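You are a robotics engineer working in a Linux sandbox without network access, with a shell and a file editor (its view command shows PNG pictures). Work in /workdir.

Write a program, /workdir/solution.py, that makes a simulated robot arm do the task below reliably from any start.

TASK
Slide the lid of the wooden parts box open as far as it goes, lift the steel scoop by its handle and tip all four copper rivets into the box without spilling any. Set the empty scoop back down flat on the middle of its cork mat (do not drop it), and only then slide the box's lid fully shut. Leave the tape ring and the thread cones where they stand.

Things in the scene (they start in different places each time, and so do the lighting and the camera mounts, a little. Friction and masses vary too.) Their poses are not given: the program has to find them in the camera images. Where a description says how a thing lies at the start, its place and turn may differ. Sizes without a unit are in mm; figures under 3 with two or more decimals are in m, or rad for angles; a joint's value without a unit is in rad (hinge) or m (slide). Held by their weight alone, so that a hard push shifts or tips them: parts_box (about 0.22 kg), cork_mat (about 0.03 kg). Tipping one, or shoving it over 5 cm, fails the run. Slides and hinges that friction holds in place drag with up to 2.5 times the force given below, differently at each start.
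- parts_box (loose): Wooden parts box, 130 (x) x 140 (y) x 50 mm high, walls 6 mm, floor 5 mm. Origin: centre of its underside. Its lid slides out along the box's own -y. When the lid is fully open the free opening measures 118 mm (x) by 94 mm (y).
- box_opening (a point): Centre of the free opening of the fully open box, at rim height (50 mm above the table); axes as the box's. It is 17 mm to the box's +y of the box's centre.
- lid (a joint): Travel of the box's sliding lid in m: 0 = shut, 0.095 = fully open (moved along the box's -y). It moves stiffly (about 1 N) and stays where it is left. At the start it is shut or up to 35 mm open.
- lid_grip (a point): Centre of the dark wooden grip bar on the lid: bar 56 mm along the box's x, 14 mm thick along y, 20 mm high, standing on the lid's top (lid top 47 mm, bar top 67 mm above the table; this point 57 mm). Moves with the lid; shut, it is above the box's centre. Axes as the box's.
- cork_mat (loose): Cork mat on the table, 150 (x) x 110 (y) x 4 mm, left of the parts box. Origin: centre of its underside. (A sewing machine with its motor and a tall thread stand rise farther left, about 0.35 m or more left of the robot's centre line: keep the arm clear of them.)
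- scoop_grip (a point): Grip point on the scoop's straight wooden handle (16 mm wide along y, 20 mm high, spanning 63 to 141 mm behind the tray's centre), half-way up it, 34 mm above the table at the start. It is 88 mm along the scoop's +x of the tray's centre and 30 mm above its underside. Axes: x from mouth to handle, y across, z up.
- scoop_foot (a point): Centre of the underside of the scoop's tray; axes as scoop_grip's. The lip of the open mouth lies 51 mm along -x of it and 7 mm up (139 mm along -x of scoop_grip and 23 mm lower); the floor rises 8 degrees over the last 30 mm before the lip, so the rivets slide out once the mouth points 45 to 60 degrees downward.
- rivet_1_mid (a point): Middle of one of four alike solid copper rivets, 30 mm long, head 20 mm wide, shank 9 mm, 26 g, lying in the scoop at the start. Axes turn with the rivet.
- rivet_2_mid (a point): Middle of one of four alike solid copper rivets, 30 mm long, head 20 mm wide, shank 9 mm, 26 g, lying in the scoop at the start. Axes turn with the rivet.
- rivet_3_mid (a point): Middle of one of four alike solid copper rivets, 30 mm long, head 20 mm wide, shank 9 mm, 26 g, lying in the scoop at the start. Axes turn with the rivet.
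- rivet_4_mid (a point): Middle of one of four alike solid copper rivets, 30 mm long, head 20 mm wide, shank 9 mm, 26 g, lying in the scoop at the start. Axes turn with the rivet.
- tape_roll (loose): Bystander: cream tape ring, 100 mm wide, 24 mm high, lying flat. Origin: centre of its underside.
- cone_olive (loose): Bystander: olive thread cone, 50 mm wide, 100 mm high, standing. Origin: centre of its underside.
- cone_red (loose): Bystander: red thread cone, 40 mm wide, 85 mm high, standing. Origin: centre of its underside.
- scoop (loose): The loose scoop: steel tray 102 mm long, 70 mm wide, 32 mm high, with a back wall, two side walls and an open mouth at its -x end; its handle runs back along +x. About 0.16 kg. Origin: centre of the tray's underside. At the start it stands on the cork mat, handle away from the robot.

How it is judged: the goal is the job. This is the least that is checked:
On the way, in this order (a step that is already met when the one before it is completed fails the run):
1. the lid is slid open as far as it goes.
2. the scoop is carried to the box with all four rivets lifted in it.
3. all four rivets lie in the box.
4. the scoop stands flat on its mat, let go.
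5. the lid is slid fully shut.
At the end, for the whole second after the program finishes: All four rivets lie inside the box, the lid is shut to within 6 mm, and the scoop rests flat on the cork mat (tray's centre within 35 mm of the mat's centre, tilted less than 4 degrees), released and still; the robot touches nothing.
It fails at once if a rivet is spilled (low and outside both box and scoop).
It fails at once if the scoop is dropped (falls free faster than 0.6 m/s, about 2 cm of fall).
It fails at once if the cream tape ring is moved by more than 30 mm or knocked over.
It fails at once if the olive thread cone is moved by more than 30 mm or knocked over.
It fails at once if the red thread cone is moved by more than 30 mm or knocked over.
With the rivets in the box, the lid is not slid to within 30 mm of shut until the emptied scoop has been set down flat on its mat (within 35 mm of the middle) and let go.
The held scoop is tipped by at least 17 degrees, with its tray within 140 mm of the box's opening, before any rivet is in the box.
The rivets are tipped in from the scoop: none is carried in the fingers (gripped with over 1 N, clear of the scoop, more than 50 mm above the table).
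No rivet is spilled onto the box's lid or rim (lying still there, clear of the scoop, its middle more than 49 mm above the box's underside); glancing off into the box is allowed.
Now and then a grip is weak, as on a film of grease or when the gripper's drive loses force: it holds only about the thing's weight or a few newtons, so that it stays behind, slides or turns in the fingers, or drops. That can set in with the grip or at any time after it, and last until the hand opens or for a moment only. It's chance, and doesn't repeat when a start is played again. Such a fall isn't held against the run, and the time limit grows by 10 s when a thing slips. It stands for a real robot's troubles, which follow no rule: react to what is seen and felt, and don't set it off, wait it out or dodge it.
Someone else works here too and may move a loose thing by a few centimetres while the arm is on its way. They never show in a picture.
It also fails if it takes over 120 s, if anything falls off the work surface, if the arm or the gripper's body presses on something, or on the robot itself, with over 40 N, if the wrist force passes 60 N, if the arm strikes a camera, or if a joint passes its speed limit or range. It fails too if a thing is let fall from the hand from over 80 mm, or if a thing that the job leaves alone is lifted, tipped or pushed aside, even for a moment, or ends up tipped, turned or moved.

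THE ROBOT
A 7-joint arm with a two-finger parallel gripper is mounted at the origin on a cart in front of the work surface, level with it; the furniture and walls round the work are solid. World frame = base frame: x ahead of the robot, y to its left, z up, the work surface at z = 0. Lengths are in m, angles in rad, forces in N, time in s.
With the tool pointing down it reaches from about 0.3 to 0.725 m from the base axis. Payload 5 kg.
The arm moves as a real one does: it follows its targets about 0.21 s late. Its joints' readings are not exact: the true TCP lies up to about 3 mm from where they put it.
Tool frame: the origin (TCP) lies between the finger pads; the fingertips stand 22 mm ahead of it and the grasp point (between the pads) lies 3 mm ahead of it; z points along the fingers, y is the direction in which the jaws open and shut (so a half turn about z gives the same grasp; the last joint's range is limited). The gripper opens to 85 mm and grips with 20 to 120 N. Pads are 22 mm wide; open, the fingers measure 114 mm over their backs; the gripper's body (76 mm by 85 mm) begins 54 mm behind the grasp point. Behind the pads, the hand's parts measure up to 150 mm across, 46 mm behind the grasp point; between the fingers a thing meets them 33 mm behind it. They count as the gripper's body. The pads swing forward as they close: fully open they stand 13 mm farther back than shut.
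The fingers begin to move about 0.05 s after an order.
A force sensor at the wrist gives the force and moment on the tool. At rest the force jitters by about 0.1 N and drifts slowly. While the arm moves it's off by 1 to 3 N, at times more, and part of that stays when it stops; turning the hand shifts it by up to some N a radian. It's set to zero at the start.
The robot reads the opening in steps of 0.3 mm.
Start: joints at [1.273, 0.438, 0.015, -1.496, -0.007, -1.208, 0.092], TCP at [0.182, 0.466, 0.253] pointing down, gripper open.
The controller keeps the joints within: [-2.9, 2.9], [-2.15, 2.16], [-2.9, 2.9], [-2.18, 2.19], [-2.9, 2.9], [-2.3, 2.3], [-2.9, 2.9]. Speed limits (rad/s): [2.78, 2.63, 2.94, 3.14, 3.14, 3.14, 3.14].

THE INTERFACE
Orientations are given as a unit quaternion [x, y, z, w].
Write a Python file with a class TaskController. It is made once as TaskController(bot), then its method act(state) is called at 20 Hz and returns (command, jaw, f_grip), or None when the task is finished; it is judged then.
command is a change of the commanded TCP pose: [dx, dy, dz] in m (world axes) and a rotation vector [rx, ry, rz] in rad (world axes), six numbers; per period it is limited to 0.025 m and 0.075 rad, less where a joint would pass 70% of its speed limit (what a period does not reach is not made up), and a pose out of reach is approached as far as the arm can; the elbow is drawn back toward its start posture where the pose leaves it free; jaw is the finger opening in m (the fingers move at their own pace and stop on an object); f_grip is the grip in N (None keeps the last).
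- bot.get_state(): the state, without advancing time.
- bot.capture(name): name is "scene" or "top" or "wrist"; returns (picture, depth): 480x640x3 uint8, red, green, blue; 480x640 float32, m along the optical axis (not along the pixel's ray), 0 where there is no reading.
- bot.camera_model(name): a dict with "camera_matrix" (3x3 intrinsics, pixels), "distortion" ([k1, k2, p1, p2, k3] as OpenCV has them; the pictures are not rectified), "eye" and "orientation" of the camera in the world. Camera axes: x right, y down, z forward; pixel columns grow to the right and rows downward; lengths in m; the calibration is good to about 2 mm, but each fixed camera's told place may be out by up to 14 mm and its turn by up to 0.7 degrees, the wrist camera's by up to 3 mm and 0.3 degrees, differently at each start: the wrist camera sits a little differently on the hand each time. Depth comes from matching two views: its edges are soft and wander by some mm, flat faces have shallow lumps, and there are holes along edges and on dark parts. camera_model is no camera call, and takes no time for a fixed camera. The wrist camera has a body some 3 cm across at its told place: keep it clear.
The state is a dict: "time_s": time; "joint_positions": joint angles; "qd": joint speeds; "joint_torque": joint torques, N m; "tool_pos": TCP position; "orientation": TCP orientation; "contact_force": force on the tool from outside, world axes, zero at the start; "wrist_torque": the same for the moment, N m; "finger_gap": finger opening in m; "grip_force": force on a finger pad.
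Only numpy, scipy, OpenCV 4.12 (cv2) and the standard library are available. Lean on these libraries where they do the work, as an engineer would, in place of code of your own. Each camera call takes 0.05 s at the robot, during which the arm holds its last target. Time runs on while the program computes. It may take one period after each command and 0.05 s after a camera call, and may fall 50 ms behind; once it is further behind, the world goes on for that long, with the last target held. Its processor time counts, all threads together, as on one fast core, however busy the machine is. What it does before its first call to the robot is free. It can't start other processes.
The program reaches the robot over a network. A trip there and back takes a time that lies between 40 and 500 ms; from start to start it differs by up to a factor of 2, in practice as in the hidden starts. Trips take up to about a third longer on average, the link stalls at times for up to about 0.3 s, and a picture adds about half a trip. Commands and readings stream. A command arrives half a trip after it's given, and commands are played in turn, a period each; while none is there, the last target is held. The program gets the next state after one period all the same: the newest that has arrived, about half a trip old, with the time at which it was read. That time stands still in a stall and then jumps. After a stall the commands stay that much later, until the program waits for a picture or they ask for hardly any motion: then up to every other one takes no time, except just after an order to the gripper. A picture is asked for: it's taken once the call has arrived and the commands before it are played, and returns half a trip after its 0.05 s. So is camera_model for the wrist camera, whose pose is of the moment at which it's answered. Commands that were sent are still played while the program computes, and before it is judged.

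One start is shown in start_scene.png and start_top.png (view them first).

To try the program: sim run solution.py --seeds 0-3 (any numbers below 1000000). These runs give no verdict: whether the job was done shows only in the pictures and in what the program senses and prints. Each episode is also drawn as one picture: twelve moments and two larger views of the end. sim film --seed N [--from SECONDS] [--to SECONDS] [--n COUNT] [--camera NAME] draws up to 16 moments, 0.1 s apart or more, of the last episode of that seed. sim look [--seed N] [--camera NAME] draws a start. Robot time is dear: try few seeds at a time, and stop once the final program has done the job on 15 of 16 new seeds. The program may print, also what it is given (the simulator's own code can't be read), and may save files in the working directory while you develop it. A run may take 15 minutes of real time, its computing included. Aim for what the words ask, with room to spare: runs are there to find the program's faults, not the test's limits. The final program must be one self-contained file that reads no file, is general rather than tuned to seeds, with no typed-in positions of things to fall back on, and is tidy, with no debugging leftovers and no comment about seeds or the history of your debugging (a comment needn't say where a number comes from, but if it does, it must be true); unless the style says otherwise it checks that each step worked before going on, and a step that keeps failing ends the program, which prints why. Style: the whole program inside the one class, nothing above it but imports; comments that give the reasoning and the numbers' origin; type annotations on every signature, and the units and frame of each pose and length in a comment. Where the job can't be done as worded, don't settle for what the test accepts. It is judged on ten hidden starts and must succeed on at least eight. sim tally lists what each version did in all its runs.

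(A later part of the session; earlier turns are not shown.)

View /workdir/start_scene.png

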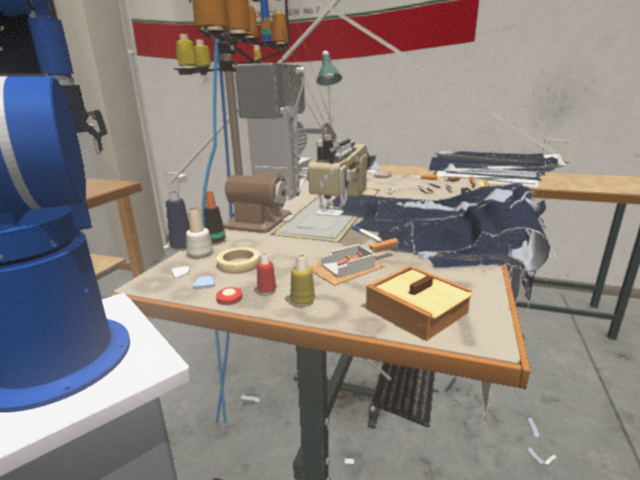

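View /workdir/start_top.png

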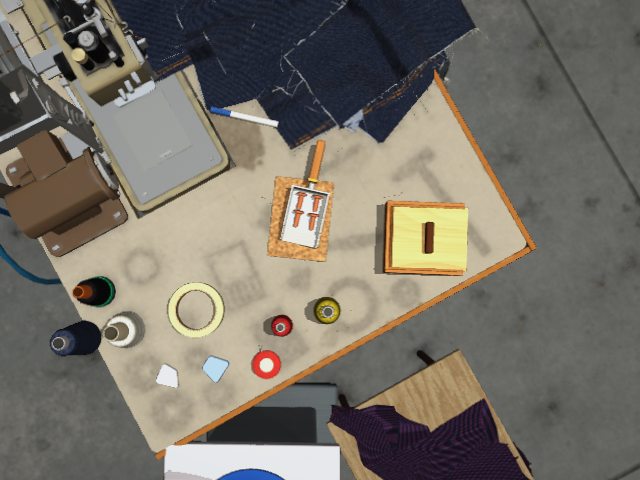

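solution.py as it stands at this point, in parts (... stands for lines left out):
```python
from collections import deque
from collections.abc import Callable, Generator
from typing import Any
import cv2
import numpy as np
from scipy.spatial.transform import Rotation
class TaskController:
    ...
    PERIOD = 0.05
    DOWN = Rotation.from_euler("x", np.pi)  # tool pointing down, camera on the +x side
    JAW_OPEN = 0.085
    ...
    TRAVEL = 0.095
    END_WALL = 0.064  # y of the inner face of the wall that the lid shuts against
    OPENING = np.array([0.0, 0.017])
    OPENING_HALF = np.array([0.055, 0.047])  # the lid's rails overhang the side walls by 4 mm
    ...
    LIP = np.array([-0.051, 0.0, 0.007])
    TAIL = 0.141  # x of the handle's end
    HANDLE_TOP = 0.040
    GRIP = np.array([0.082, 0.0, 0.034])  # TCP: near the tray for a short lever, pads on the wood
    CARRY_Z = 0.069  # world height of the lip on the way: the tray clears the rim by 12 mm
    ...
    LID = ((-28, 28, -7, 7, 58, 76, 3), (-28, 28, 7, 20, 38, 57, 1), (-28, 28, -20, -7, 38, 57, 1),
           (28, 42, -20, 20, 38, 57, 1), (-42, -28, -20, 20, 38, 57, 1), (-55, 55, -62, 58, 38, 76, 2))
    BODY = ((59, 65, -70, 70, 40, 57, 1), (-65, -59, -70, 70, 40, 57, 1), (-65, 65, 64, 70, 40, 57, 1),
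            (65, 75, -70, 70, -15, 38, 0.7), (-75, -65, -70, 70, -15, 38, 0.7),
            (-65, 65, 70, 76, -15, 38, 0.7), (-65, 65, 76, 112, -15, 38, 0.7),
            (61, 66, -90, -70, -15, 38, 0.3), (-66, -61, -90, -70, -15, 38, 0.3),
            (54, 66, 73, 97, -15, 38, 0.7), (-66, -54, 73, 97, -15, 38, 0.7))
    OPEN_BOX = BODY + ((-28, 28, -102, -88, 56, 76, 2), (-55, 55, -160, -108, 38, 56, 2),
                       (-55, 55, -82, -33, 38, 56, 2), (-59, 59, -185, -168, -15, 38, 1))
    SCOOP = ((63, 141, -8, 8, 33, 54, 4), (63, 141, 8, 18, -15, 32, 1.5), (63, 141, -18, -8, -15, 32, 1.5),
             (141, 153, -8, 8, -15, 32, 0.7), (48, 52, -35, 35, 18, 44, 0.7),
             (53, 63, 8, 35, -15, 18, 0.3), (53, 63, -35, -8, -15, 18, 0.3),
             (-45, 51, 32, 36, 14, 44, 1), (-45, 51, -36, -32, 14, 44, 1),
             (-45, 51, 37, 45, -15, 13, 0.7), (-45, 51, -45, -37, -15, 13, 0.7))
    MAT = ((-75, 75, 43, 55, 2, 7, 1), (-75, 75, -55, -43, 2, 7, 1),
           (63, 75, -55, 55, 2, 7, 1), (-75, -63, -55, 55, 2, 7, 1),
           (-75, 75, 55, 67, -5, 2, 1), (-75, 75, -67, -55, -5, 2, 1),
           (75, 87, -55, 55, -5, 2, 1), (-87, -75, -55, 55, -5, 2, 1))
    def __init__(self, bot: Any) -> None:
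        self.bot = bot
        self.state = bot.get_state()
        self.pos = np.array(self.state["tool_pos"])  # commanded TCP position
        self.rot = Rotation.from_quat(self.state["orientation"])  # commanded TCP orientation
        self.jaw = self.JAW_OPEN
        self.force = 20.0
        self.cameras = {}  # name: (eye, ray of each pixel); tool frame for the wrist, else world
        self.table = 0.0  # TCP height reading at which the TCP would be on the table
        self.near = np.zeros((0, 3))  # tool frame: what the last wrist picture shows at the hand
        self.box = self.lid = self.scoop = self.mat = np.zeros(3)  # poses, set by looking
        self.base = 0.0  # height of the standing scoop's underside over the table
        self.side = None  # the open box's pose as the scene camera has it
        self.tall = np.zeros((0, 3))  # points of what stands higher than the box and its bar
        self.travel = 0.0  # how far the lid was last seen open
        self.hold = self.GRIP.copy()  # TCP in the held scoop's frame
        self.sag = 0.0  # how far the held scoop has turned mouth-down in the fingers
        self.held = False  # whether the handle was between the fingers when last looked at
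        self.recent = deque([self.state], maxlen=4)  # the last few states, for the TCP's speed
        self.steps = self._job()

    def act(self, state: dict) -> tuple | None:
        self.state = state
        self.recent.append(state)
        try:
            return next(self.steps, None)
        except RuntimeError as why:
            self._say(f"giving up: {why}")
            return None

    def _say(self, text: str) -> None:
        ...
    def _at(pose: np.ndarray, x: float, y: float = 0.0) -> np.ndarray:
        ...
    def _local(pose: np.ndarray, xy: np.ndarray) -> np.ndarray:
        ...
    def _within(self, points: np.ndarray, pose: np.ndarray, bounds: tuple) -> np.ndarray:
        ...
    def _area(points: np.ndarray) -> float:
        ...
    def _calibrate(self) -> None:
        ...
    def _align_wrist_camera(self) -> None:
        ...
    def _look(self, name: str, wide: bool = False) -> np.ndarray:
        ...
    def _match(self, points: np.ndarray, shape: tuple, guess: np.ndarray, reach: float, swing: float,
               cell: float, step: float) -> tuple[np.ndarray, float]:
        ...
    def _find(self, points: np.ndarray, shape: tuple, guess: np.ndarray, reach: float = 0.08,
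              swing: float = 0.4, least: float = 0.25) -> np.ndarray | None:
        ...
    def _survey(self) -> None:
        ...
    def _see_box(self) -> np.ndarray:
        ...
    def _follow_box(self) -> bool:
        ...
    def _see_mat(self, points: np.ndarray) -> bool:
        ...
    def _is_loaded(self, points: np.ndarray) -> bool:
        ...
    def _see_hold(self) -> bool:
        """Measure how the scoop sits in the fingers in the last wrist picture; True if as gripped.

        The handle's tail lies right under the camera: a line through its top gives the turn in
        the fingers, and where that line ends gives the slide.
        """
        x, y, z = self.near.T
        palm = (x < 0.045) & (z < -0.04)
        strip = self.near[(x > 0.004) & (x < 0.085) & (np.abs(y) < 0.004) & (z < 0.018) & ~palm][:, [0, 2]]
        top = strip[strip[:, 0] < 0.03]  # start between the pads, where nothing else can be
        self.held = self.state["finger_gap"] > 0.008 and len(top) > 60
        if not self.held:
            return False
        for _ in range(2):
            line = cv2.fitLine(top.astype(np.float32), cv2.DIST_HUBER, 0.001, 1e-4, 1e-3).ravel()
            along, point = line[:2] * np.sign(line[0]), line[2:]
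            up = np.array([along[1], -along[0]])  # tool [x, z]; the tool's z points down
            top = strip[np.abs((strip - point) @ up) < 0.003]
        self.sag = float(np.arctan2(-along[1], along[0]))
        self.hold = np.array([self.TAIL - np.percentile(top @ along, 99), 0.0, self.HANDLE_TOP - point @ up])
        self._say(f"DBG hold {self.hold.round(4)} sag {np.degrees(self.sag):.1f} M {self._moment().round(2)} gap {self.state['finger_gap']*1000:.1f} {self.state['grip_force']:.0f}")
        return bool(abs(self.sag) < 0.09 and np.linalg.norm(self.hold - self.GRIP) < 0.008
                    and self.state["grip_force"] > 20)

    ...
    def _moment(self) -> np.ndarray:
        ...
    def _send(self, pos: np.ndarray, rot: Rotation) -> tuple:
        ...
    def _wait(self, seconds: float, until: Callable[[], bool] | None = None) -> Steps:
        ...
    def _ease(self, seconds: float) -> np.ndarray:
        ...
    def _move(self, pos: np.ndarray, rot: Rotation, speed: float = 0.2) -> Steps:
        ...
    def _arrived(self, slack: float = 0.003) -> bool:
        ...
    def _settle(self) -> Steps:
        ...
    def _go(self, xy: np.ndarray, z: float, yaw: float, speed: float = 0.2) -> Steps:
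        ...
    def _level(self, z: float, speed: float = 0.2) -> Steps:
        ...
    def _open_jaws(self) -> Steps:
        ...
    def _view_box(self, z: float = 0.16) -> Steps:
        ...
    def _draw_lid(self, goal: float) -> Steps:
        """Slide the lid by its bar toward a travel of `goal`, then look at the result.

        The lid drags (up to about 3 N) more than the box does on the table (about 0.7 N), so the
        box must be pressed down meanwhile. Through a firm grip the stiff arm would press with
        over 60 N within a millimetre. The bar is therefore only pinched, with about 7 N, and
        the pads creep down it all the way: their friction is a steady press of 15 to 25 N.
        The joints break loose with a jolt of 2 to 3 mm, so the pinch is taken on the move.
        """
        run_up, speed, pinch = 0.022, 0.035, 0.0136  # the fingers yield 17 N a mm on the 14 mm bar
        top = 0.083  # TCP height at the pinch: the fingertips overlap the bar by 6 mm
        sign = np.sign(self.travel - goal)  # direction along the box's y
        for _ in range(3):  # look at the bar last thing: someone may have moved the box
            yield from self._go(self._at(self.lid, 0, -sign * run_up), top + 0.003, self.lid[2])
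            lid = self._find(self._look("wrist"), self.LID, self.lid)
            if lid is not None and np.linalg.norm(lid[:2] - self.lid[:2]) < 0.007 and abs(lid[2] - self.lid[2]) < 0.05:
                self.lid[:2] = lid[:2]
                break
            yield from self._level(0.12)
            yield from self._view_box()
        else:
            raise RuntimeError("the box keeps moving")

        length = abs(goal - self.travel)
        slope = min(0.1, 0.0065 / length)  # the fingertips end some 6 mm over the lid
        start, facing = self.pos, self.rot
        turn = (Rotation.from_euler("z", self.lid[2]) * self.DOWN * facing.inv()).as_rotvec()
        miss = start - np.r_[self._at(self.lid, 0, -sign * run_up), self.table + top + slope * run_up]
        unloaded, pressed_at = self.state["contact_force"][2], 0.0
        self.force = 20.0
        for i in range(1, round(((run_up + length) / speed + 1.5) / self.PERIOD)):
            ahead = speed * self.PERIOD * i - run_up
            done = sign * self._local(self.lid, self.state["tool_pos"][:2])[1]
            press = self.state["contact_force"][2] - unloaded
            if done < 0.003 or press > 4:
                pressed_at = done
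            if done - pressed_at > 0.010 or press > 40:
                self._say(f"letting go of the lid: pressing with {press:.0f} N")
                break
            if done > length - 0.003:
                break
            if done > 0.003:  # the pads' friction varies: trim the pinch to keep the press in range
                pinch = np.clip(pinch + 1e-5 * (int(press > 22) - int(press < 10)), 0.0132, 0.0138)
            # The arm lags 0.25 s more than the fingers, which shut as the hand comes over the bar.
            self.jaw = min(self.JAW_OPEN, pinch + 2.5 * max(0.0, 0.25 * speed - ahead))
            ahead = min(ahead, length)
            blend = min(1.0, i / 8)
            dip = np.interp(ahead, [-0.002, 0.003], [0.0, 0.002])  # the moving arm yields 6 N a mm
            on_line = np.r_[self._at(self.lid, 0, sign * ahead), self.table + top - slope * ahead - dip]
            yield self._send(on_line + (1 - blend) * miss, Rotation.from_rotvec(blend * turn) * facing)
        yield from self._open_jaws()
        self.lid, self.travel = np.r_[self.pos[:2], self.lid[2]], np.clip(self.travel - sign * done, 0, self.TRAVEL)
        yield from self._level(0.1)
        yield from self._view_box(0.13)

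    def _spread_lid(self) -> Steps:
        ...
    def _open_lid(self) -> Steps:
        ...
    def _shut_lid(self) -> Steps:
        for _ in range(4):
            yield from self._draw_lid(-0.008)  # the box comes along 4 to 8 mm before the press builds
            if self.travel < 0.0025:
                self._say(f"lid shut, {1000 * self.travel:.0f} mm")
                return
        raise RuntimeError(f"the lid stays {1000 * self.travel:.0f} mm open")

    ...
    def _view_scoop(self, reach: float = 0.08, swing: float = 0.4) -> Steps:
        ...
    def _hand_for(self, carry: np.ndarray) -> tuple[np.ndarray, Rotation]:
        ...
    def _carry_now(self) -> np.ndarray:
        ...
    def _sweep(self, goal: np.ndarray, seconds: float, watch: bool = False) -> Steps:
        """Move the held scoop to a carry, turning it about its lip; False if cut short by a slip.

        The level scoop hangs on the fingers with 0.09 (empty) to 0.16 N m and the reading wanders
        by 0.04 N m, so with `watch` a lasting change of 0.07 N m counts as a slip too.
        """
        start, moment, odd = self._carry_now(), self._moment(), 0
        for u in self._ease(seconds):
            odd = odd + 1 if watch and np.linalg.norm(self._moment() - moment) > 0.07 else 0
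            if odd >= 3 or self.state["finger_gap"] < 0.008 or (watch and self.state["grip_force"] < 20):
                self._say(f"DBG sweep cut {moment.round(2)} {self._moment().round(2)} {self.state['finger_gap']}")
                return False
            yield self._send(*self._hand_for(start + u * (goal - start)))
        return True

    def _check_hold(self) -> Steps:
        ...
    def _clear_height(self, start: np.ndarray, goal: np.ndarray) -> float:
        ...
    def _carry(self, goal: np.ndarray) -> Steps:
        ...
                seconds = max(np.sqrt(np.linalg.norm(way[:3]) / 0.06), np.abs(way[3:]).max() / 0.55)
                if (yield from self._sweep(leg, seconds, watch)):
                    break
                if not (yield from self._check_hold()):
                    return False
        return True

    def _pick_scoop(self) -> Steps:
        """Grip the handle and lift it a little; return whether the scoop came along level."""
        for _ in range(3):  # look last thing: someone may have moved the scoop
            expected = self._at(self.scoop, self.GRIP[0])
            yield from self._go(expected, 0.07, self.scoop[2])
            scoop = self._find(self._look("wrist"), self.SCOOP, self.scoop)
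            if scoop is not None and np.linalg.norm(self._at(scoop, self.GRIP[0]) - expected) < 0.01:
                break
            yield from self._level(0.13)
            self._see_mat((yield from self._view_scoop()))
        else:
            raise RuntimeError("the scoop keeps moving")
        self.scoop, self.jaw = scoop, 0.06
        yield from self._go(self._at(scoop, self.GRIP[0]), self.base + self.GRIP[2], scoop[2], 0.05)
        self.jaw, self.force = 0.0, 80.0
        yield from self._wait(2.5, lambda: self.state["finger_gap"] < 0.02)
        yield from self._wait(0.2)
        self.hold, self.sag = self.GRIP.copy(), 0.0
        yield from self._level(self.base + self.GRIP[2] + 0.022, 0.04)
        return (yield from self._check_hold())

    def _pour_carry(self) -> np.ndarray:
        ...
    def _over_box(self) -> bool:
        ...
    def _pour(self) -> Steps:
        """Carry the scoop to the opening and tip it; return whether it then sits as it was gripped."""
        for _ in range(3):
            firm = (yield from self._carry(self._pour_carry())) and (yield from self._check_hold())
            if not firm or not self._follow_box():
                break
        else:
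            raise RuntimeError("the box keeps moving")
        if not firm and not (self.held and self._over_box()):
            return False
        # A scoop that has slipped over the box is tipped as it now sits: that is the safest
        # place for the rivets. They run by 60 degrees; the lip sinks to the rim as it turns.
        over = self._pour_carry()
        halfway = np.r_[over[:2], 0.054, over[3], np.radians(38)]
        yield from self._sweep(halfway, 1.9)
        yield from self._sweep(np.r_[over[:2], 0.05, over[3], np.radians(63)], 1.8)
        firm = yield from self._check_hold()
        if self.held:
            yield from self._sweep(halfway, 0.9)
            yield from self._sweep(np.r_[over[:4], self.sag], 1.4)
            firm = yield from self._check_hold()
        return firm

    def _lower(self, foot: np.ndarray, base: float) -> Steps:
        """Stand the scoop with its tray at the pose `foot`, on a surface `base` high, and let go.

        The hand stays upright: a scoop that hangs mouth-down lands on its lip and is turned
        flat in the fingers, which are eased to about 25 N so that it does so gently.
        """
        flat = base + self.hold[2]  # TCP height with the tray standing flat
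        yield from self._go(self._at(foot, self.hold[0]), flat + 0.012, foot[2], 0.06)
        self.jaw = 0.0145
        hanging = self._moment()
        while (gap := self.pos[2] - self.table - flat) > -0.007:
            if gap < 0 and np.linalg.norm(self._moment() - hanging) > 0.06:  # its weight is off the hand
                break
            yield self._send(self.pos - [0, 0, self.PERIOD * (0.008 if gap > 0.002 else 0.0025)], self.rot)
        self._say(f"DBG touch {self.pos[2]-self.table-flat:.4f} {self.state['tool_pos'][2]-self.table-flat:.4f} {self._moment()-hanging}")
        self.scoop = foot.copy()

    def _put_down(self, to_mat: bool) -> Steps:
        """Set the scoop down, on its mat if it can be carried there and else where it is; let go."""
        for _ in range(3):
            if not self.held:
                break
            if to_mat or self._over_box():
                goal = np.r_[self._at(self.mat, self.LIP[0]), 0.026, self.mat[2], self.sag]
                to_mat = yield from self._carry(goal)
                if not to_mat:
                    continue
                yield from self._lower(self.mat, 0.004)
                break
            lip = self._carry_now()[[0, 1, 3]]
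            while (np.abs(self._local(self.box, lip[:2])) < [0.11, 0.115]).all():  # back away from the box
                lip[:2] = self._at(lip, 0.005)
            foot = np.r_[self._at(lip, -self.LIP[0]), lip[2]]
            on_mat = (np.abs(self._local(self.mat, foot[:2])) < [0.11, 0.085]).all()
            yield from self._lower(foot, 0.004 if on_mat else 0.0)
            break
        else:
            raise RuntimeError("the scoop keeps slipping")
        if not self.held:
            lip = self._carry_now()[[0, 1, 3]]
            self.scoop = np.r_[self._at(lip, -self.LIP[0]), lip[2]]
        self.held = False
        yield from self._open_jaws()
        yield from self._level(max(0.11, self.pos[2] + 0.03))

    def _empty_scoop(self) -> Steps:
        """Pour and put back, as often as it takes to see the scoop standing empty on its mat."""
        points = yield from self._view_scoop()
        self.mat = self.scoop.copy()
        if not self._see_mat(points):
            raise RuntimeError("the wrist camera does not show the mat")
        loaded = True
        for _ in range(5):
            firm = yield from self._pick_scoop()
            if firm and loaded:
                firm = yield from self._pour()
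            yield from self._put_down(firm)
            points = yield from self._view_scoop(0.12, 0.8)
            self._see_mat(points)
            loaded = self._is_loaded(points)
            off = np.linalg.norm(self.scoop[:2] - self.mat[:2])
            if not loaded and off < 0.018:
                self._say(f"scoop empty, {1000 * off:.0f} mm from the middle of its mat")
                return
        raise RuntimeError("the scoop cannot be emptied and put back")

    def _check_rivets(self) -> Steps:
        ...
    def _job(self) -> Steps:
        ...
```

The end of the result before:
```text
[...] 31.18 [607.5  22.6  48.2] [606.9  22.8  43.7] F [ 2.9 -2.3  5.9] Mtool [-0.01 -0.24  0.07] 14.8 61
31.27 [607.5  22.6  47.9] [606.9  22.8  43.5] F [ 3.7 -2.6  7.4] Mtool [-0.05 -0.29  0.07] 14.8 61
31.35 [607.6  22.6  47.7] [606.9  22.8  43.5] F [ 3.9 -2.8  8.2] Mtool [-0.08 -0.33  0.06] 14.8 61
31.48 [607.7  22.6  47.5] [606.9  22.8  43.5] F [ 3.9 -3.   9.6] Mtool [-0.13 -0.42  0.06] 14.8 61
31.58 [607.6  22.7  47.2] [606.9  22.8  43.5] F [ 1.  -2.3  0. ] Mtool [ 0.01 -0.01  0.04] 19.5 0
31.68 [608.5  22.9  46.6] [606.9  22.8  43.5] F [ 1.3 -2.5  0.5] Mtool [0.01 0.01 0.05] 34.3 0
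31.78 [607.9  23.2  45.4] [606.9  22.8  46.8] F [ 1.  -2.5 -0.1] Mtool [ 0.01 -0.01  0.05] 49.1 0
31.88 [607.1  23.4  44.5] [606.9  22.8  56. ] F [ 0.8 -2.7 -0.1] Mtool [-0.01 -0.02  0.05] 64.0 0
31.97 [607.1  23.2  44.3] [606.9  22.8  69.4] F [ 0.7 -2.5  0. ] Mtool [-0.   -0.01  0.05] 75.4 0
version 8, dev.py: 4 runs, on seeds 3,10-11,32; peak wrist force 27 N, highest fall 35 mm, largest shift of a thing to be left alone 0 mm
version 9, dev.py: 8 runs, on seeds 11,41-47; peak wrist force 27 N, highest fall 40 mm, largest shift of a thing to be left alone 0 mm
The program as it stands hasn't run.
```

```bash
cd /workdir; cat > e2.py <<'E'
exec(open('ed.py').read())
cut("        self.force = 20.0\n        for i in range(1, round(((run_up","        yield from self._open_jaws()\n        self.lid, self.travel",'''        self.force = 20.0
        sent = [-run_up] * 6  # commanded distances past the bar's starting place, one a period
        for i in range(1, round((3.0 + length / speed) / self.PERIOD)):
            done = sign * self._local(self.lid, self.state["tool_pos"][:2])[1]
            press = self.state["contact_force"][2] - unloaded
            if done < 0.003 or press > 4:
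                pressed_at = done
            if done - pressed_at > 0.010 or press > 40:
                self._say(f"letting go of the lid: pressing with {press:.0f} N")
                break
            if done > length - 0.003:
                break
            if done > 0.003:  # the pads' friction varies: trim the pinch to keep the press in range
                pinch = np.clip(pinch + 1e-5 * (int(press > 22) - int(press < 10)), 0.0132, 0.0138)
            # The box slides until the press has built, so the hand slows and dips at the pinch
            # (the moving arm yields 1 mm per 6 N). The fingers lag 0.25 s less than the arm.
            pace = np.interp(sent[-1], [-0.006, -0.002, 0.005, 0.009], [speed, 0.014, 0.014, speed])
            sent.append(min(sent[-1] + pace * self.PERIOD, length))
            self.jaw = min(self.JAW_OPEN, pinch + 2.5 * max(0.0, -sent[-6]))
            z = self.table + top - slope * sent[-1] - np.interp(sent[-1], [0.0, 0.003], [0.0, 0.0025])
            blend = min(1.0, i / 8)
            yield self._send(np.r_[self._at(self.lid, 0, sign * sent[-1]), z] + (1 - blend) * miss,
                             Rotation.from_rotvec(blend * turn) * facing)
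''')
rep("""self._draw_lid(-0.008)  # the box comes along 4 to 8 mm before the press builds""","""self._draw_lid(-0.008)  # past the stop, as the box may come along that far""")
rep("    CARRY_Z =","    GRIP_FORCE = 80.0\n    WEAK = 60.0  # a sound grip reads 78 to 85 N, a failing one less\n    CARRY_Z =")
rep('self.state["grip_force"] > 20)','self.state["grip_force"] > self.WEAK)')
rep('(watch and self.state["grip_force"] < 20)','(watch and self.state["grip_force"] < self.WEAK)')
rep("""        by 0.04 N m, so with `watch` a lasting change of 0.07 N m counts as a slip too.""","""        by 0.05 N m. With `watch`, a lasting change of 0.09 N m or a weak grip counts as a slip.""")
rep("- moment) > 0.07 else 0","- moment) > 0.09 else 0")
rep("        self.jaw = 0.0145\n","        self.jaw, self.force = 0.0148, 30.0\n")
rep("""        self.jaw, self.force = 0.0, 80.0
        yield from self._wait(2.5, lambda: self.state["finger_gap"] < 0.02)
        yield from self._wait(0.2)
        self.hold, self.sag = self.GRIP.copy(), 0.0
""","""        yield from self._grip_handle()
""")
rep("    def _pick_scoop(",'''    def _grip_handle(self) -> Steps:
        self.jaw, self.force = 0.0, self.GRIP_FORCE
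        yield from self._wait(2.5, lambda: self.state["finger_gap"] < 0.02)
        yield from self._wait(0.2)
        self.hold, self.sag = self.GRIP.copy(), 0.0

    def _pick_scoop(''')
cut("        if not firm and not (self.held and self._over_box()):","    def _lower(",'''        # A scoop that has slipped over the box is tipped as it now sits: that is the safest
        # place for the rivets.
        if firm or (self.held and self._over_box()):
            return (yield from self._tip())
        return False

    def _tip(self) -> Steps:
        """Tip the scoop about its lip and back; return whether it then sits as it was gripped.

        The rivets run by 60 degrees. The lip has sunk to the rim before they start, near 40.
        """
        over = self._pour_carry()
        halfway = np.r_[over[:2], 0.054, over[3], np.radians(38)]
        yield from self._sweep(halfway, 1.9)
        yield from self._sweep(np.r_[over[:2], 0.05, over[3], np.radians(63)], 1.8)
        yield from self._check_hold()
        if not self.held:
            return False
        yield from self._sweep(halfway, 0.9)
        yield from self._sweep(np.r_[over[:4], self.sag], 1.4)
        return (yield from self._check_hold())

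    def _find_leaning(self) -> Steps:
        """After a fall: the carry at which the scoop leans on the box, or None if it does not.

        Its handle is then the highest thing there, and a line through it gives the rest.
        """
        yield from self._go(self._at(self.scoop, -0.01), 0.25, self.scoop[2])
        points = self._look("wrist")
        x, y = self._local(self.scoop, points[:, :2]).T
        points = points[(np.abs(x - 0.04) < 0.15) & (np.abs(y) < 0.07) & (points[:, 2] > 0.055) & (points[:, 3] > 0), :3]
        points = points[np.linalg.norm(points[:, :2] - self.lid[:2], axis=1) > 0.045]
        self._say(f"DBG leaning points {len(points)}")
        if len(points) < 300:
            return None
        handle = points[np.linalg.norm(points - points[np.argsort(points[:, 2])[-30]], axis=1) < 0.055]
        for _ in range(3):
            along, middle = cv2.fitLine(handle.astype(np.float32), cv2.DIST_L2, 0, 1e-4, 1e-3).reshape(2, 3)
            along = along * np.sign(along[:2] @ [np.cos(self.scoop[2]), np.sin(self.scoop[2])])
            yaw, tilt = np.arctan2(along[1], along[0]), np.arcsin(along[2])
            turn = Rotation.from_euler("ZY", [yaw, -tilt])
            x, y, z = turn.inv().apply(points - middle).T
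            on_line = np.hypot(y, z) < 0.016
            end = np.percentile(x[on_line], 99)
            keep = on_line & (x > end - 0.07)
            handle = points[keep]
        low, high = np.percentile(y[keep], [3, 97])
        self._say(f"DBG leaning yaw {yaw:.2f} tilt {tilt:.2f} width {high-low:.4f} len {np.ptp(x[keep]):.4f}")
        if not (0.01 < high - low < 0.024 and np.ptp(x[keep]) > 0.05):  # not the 16 mm handle
            return None
        tail = np.array([end, (low + high) / 2, np.percentile(z[keep], 70)])
        return np.r_[middle + turn.apply(tail - [self.TAIL, 0, self.HANDLE_TOP] + self.LIP), yaw, tilt]

    def _pick_leaning(self, carry: np.ndarray) -> Steps:
        """Grip the scoop where it leans, draw it out from under the lid's edge and lift it."""
        self.hold, self.sag = self.GRIP.copy(), 0.0
        pos, rot = self._hand_for(carry)
        self.jaw = 0.06
        yield from self._move(pos - rot.apply([0, 0, 0.07]), rot)
        yield from self._move(pos, rot, 0.06)
        yield from self._settle()
        yield from self._grip_handle()
        yield from self._move(pos + rot.apply([0.025, 0, -0.008]), rot, 0.04)
        yield from self._check_hold()

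''')
rep('''        """Set the scoop down, on its mat if it can be carried there and else where it is; let go."""''','''        """Set the scoop down, on its mat if it can be carried there and else where it is; let go.

        Returns whether it was still in the fingers, and so is known to be standing.
        """''')
rep("""        self.held = False
        yield from self._open_jaws()
        yield from self._level(max(0.11, self.pos[2] + 0.03))
""","""        standing, self.held = self.held, False
        yield from self._open_jaws()
        yield from self._move(self.pos - self.rot.apply([0, 0, 0.07]), self.rot)
        if not standing:
            yield from self._level(0.25)
        return standing
""")
cut("        loaded = True\n","            points = yield from self._view_scoop(0.12",'''        loaded, leaning = True, None
        for _ in range(5):
            if leaning is None:
                firm = yield from self._pick_scoop()
                if firm and loaded:
                    firm = yield from self._pour()
            else:
                yield from self._pick_leaning(leaning)
                firm = self.held and (yield from self._tip())
            standing = yield from self._put_down(firm)
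            leaning = None if standing else (yield from self._find_leaning())
            if leaning is not None:
                continue
''')
save()
E
python3 e2.py; cat > inj.py <<'E'

_Dbg = TaskController
class TaskController(_Dbg):
    MODE = None
    def _sweep(s,goal,seconds,watch=False):
        k='pour' if abs(goal[4]-np.radians(38))<1e-6 else ('go' if seconds>1.7 and watch and goal[3]>0.7 else ('back' if seconds>1.7 and watch else None))
        if k==s.MODE[0] and not hasattr(s,'t_inj'): s.t_inj=s.state['time_s']+s.MODE[1]
        return super()._sweep(goal,seconds,watch)
    def act(s,st):
        r=super().act(st)
        if r is not None and st['time_s']>getattr(s,'t_inj',1e9) and not getattr(s,'over',0):
            if r[1]>0.03 or st['time_s']>s.t_inj+s.MODE[3]: s.over=1
            else:
                if not hasattr(s,'said'): s.said=1; print(st['time_s'],'INJECT',s.MODE)
                r=(r[0],s.MODE[2],20.0)
        return r
E
cat > gi.sh <<'E'
# gi.sh name seed mode
cat solution.py dbg.py inj.py > dev_$1.py; echo "TaskController.MODE=$3" >> dev_$1.py; sim run dev_$1.py --seeds $2 > out_$1.txt
E
sh gi.sh a 45 "('go',0.8,0.0159,99)" & sh gi.sh b 46 "('pour',1.2,0.0159,99)" & sh gi.sh c 42 "('back',0.7,0.0159,99)" & wait; cat out_[abc].txt | grep -v "'LID'\|'MAT'\|DBG cam\|DBG side\|printed"
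```

```text
seed 45: ran (69.48 s, 1.62 s of it while the program computed)
  peaks (forces smoothed over 0.04 s; joint_speed as a share of its limit): {'wrist_N': 22.06, 'joint_speed': 0.26}
      0.6 s  DBG survey [ 0.577 -0.211  0.2  ] 0.88 [0.579 0.059 0.15 ] 0.68
    d/r_1799226703592.pk
      5.6 s  DBG ['BODY'] [ 0.5603 -0.1993  0.1905] 0.53 table 0.6
      5.6 s  DBG travel 3.6
     13.8 s  DBG ['BODY'] [ 0.5611 -0.1995  0.1814] 0.51 table 0.7
     13.8 s  DBG travel 64.2
     18.8 s  DBG spread True 0.06993999999999999
     21.5 s  DBG ['BODY'] [ 0.5607 -0.1977  0.1823] 0.52 table 0.8
     21.5 s  DBG travel 94.5
     21.5 s  lid open, 94 mm
     24.3 s  DBG ['SCOOP'] [0.5604 0.0656 0.156 ] 0.77 table 0.9
     26.4 s  DBG ['SCOOP'] [0.5616 0.067  0.1536] 0.75 table 0.9
     30.0 s  DBG hold [0.083  0.     0.0345] sag -0.3 M [0.03 0.19 0.02] gap 14.6 78
     30.0 s  DBG carry [ 0.51   0.059  0.033  0.154 -0.005] [ 0.561 -0.161  0.069  1.378  0.   ] 0.069
    31.6583 INJECT ('go', 0.8, 0.0159, 99)
     31.9 s  DBG sweep cut [ 0.02  0.18 -0.01] [ 0.    0.16 -0.02] 0.0156
     33.1 s  DBG hold [0.085  0.     0.0362] sag 30.5 M [ 0.02  0.04 -0.01] gap 15.9 4
     33.1 s  the scoop has slipped
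     36.6 s  DBG touch -0.0000 0.0020 [0.07854785 0.08561902 0.02848152]
     39.8 s  DBG ['SCOOP'] [0.5964 0.0085 0.7419] 0.77 table 1.0
     39.8 s  DBG load 0.0 base 4.0
     41.9 s  DBG ['SCOOP'] [0.5973 0.0104 0.7449] 0.74 table 1.0
     45.4 s  DBG hold [0.0827 0.     0.0351] sag -0.4 M [ 0.    0.12 -0.01] gap 14.6 78
     45.4 s  DBG carry [ 0.559 -0.025  0.033  0.745 -0.007] [ 0.512  0.06   0.026  0.064 -0.007] 0.069
     51.7 s  DBG touch -0.0020 -0.0003 [ 0.11449077 -0.10632692  0.02421889]
     54.7 s  DBG ['SCOOP'] [0.5624 0.0622 0.0645] 0.76 table 1.8
     54.7 s  DBG load 0.0 base 3.7
     54.7 s  scoop empty, 1 mm from the middle of its mat
     58.9 s  DBG ['BODY'] [ 0.5609 -0.1979  0.1792] 0.52 table 0.8
     58.9 s  DBG travel 94.9
     58.9 s  DBG box areas [0.0, 0.0, 0.0, 0.0, 0.0]
     68.0 s  DBG ['BODY'] [ 0.5605 -0.1922  0.1807] 0.56 table 0.9
     68.0 s  DBG travel 0.5
     68.0 s  lid shut, 0 mm
seed 45 drawn, picture: /workdir/pics/film_23_45.png
1 run
seed 46: ran (46.8 s, 1.03 s of it while the program computed)
  peaks (forces smoothed over 0.04 s; joint_speed as a share of its limit): {'wrist_N': 16.47, 'joint_speed': 0.26}
      0.6 s  DBG survey [ 0.577 -0.257  0.   ] 0.90 [ 0.585 -0.028 -0.075] 0.70
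    d/r_1799226704371.pk
      6.0 s  DBG ['BODY'] [ 0.5713 -0.2143 -0.0363] 0.48 table 0.7
      6.0 s  DBG travel 34.0
     13.8 s  DBG ['BODY'] [ 0.5727 -0.2149 -0.028 ] 0.51 table 0.2
     13.8 s  DBG travel 63.6
     18.8 s  DBG spread True 0.06916
     21.6 s  DBG ['BODY'] [ 0.5743 -0.2118 -0.0337] 0.52 table -0.6
     21.6 s  DBG travel 95.5
     21.6 s  lid open, 96 mm
     24.5 s  DBG ['SCOOP'] [ 0.5773 -0.0212 -0.084 ] 0.79 table -0.4
     26.7 s  DBG ['SCOOP'] [ 0.5783 -0.0213 -0.084 ] 0.75 table -0.4
     30.5 s  DBG hold [0.0833 0.     0.0343] sag -0.1 M [-0.    0.16 -0.02] gap 14.6 78
     30.5 s  DBG carry [ 0.526 -0.017  0.033 -0.084 -0.002] [ 0.58  -0.176  0.069  1.314  0.   ] 0.069
     35.2 s  DBG hold [0.0833 0.     0.0343] sag -0.1 M [0.02 0.14 0.02] gap 14.6 78
    36.95 INJECT ('pour', 1.2, 0.0159, 99)
     40.2 s  DBG hold [0.0837 0.     0.0344] sag 5.4 M [ 0.01 -0.87  0.  ] gap 15.9 5
     40.2 s  the scoop has slipped
     43.7 s  DBG hold [0.0843 0.     0.0347] sag 12.7 M [ 0.06 -0.16  0.01] gap 15.9 5
     43.7 s  the scoop has slipped
     43.7 s  DBG carry [ 0.581 -0.17   0.052  1.314  0.222] [ 0.534 -0.015  0.026 -0.125  0.222] 0.069
     43.7 s  DBG sweep cut [ 0.06 -0.16  0.01] [ 0.06 -0.16  0.01] 0.01586
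     44.2 s  DBG hold [0.0842 0.     0.0347] sag 12.6 M [ 0.08 -0.13  0.01] gap 15.9 5
     44.2 s  the scoop has slipped
     44.2 s  DBG carry [ 0.581 -0.17   0.052  1.314  0.22 ] [ 0.534 -0.016  0.026 -0.121  0.22 ] 0.069
     44.2 s  DBG sweep cut [ 0.08 -0.13  0.01] [ 0.08 -0.13  0.01] 0.01586
     44.8 s  DBG hold [0.0842 0.     0.0347] sag 12.6 M [ 0.09 -0.06  0.03] gap 15.9 5
     44.8 s  the scoop has slipped
     44.8 s  DBG carry [ 0.581 -0.17   0.052  1.314  0.22 ] [ 0.534 -0.015  0.026 -0.127  0.22 ] 0.069
     44.8 s  DBG sweep cut [ 0.09 -0.06  0.03] [ 0.09 -0.06  0.03] 0.01586
     45.3 s  DBG hold [0.0842 0.     0.0347] sag 12.6 M [ 0.06 -0.1   0.01] gap 15.9 5
     45.3 s  the scoop has slipped
     45.3 s  giving up: the scoop keeps slipping
seed 46 drawn, picture: /workdir/pics/film_25_46.png
1 run
seed 42: ran (78.93 s, 1.55 s of it while the program computed)
  peaks (forces smoothed over 0.04 s; joint_speed as a share of its limit): {'wrist_N': 23.84, 'joint_speed': 0.26}
      0.5 s  DBG survey [ 0.602 -0.305  0.   ] 0.91 [ 0.543 -0.016  0.225] 0.67
    d/r_1799226703476.pk
      5.8 s  DBG ['BODY'] [ 0.5998 -0.292   0.1186] 0.53 table -1.1
      5.8 s  DBG travel 6.0
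     13.5 s  DBG ['BODY'] [ 0.6001 -0.2927  0.1233] 0.51 table -0.3
     13.5 s  DBG travel 64.8
     18.3 s  DBG spread True 0.06942
     20.9 s  DBG ['BODY'] [ 0.599  -0.2901  0.118 ] 0.52 table -0.6
     20.9 s  DBG travel 95.6
     20.9 s  lid open, 96 mm
     23.8 s  DBG ['SCOOP'] [ 0.5342 -0.0122  0.257 ] 0.77 table -0.4
     25.8 s  DBG ['SCOOP'] [ 0.5355 -0.0114  0.263 ] 0.75 table -0.4
     29.2 s  DBG hold [0.0829 0.     0.0349] sag -0.2 M [-0.    0.15  0.05] gap 14.6 78
     29.2 s  DBG carry [ 0.485 -0.025  0.033  0.263 -0.004] [ 0.606 -0.256  0.069  1.107  0.   ] 0.069
     33.3 s  DBG hold [0.0829 0.     0.035 ] sag -0.2 M [-0.02  0.17  0.02] gap 14.6 78
     38.2 s  DBG hold [0.083  0.     0.0349] sag 0.7 M [ 0.05 -0.92 -0.1 ] gap 14.6 81
     41.5 s  DBG hold [0.0829 0.     0.035 ] sag 0.7 M [0.01 0.1  0.  ] gap 14.6 81
     41.5 s  DBG carry [ 0.606 -0.256  0.069  1.107  0.013] [ 0.492 -0.017  0.026  0.162  0.013] 0.069
    42.3083 INJECT ('back', 0.7, 0.0159, 99)
     42.6 s  DBG sweep cut [0.01 0.1  0.01] [-0.04  0.12  0.04] 0.01586
     43.5 s  DBG hold [0.0848 0.     0.0356] sag 31.1 M [-0.03  0.01  0.03] gap 15.9 5
     43.5 s  the scoop has slipped
     47.1 s  DBG touch -0.0000 0.0017 [-0.04779678  0.31109097 -0.0042697 ]
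     50.0 s  DBG ['SCOOP'] [ 0.6176 -0.0918  0.647 ] 0.80 table -0.0
     50.0 s  DBG load 0.0 base 2.0
     52.1 s  DBG ['SCOOP'] [ 0.6174 -0.0907  0.647 ] 0.75 table -0.0
     55.6 s  DBG hold [0.0824 0.     0.0352] sag -0.4 M [-0.01  0.1   0.04] gap 14.6 78
     55.6 s  DBG carry [ 0.576 -0.122  0.031  0.647 -0.007] [ 0.492 -0.014  0.026  0.15  -0.007] 0.069
     61.6 s  DBG touch -0.0009 0.0008 [-0.00522032 -0.06405448 -0.00387719]
     64.6 s  DBG ['SCOOP'] [ 0.5425 -0.0075  0.1536] 0.78 table -0.5
     64.6 s  DBG load 0.0 base 4.0
     64.6 s  scoop empty, 3 mm from the middle of its mat
     68.5 s  DBG ['BODY'] [ 0.5988 -0.2911  0.1223] 0.52 table -0.6
     68.5 s  DBG travel 95.0
     68.5 s  DBG box areas [852.0, 148.0, 0.0, 0.0, 0.0]
     77.5 s  DBG ['BODY'] [ 0.5988 -0.2866  0.1274] 0.55 table -0.5
     77.5 s  DBG travel 0.5
     77.5 s  lid shut, 0 mm
seed 42 drawn, picture: /workdir/pics/film_24_42.png
1 run
```

View /workdir/pics/film_23_45.png

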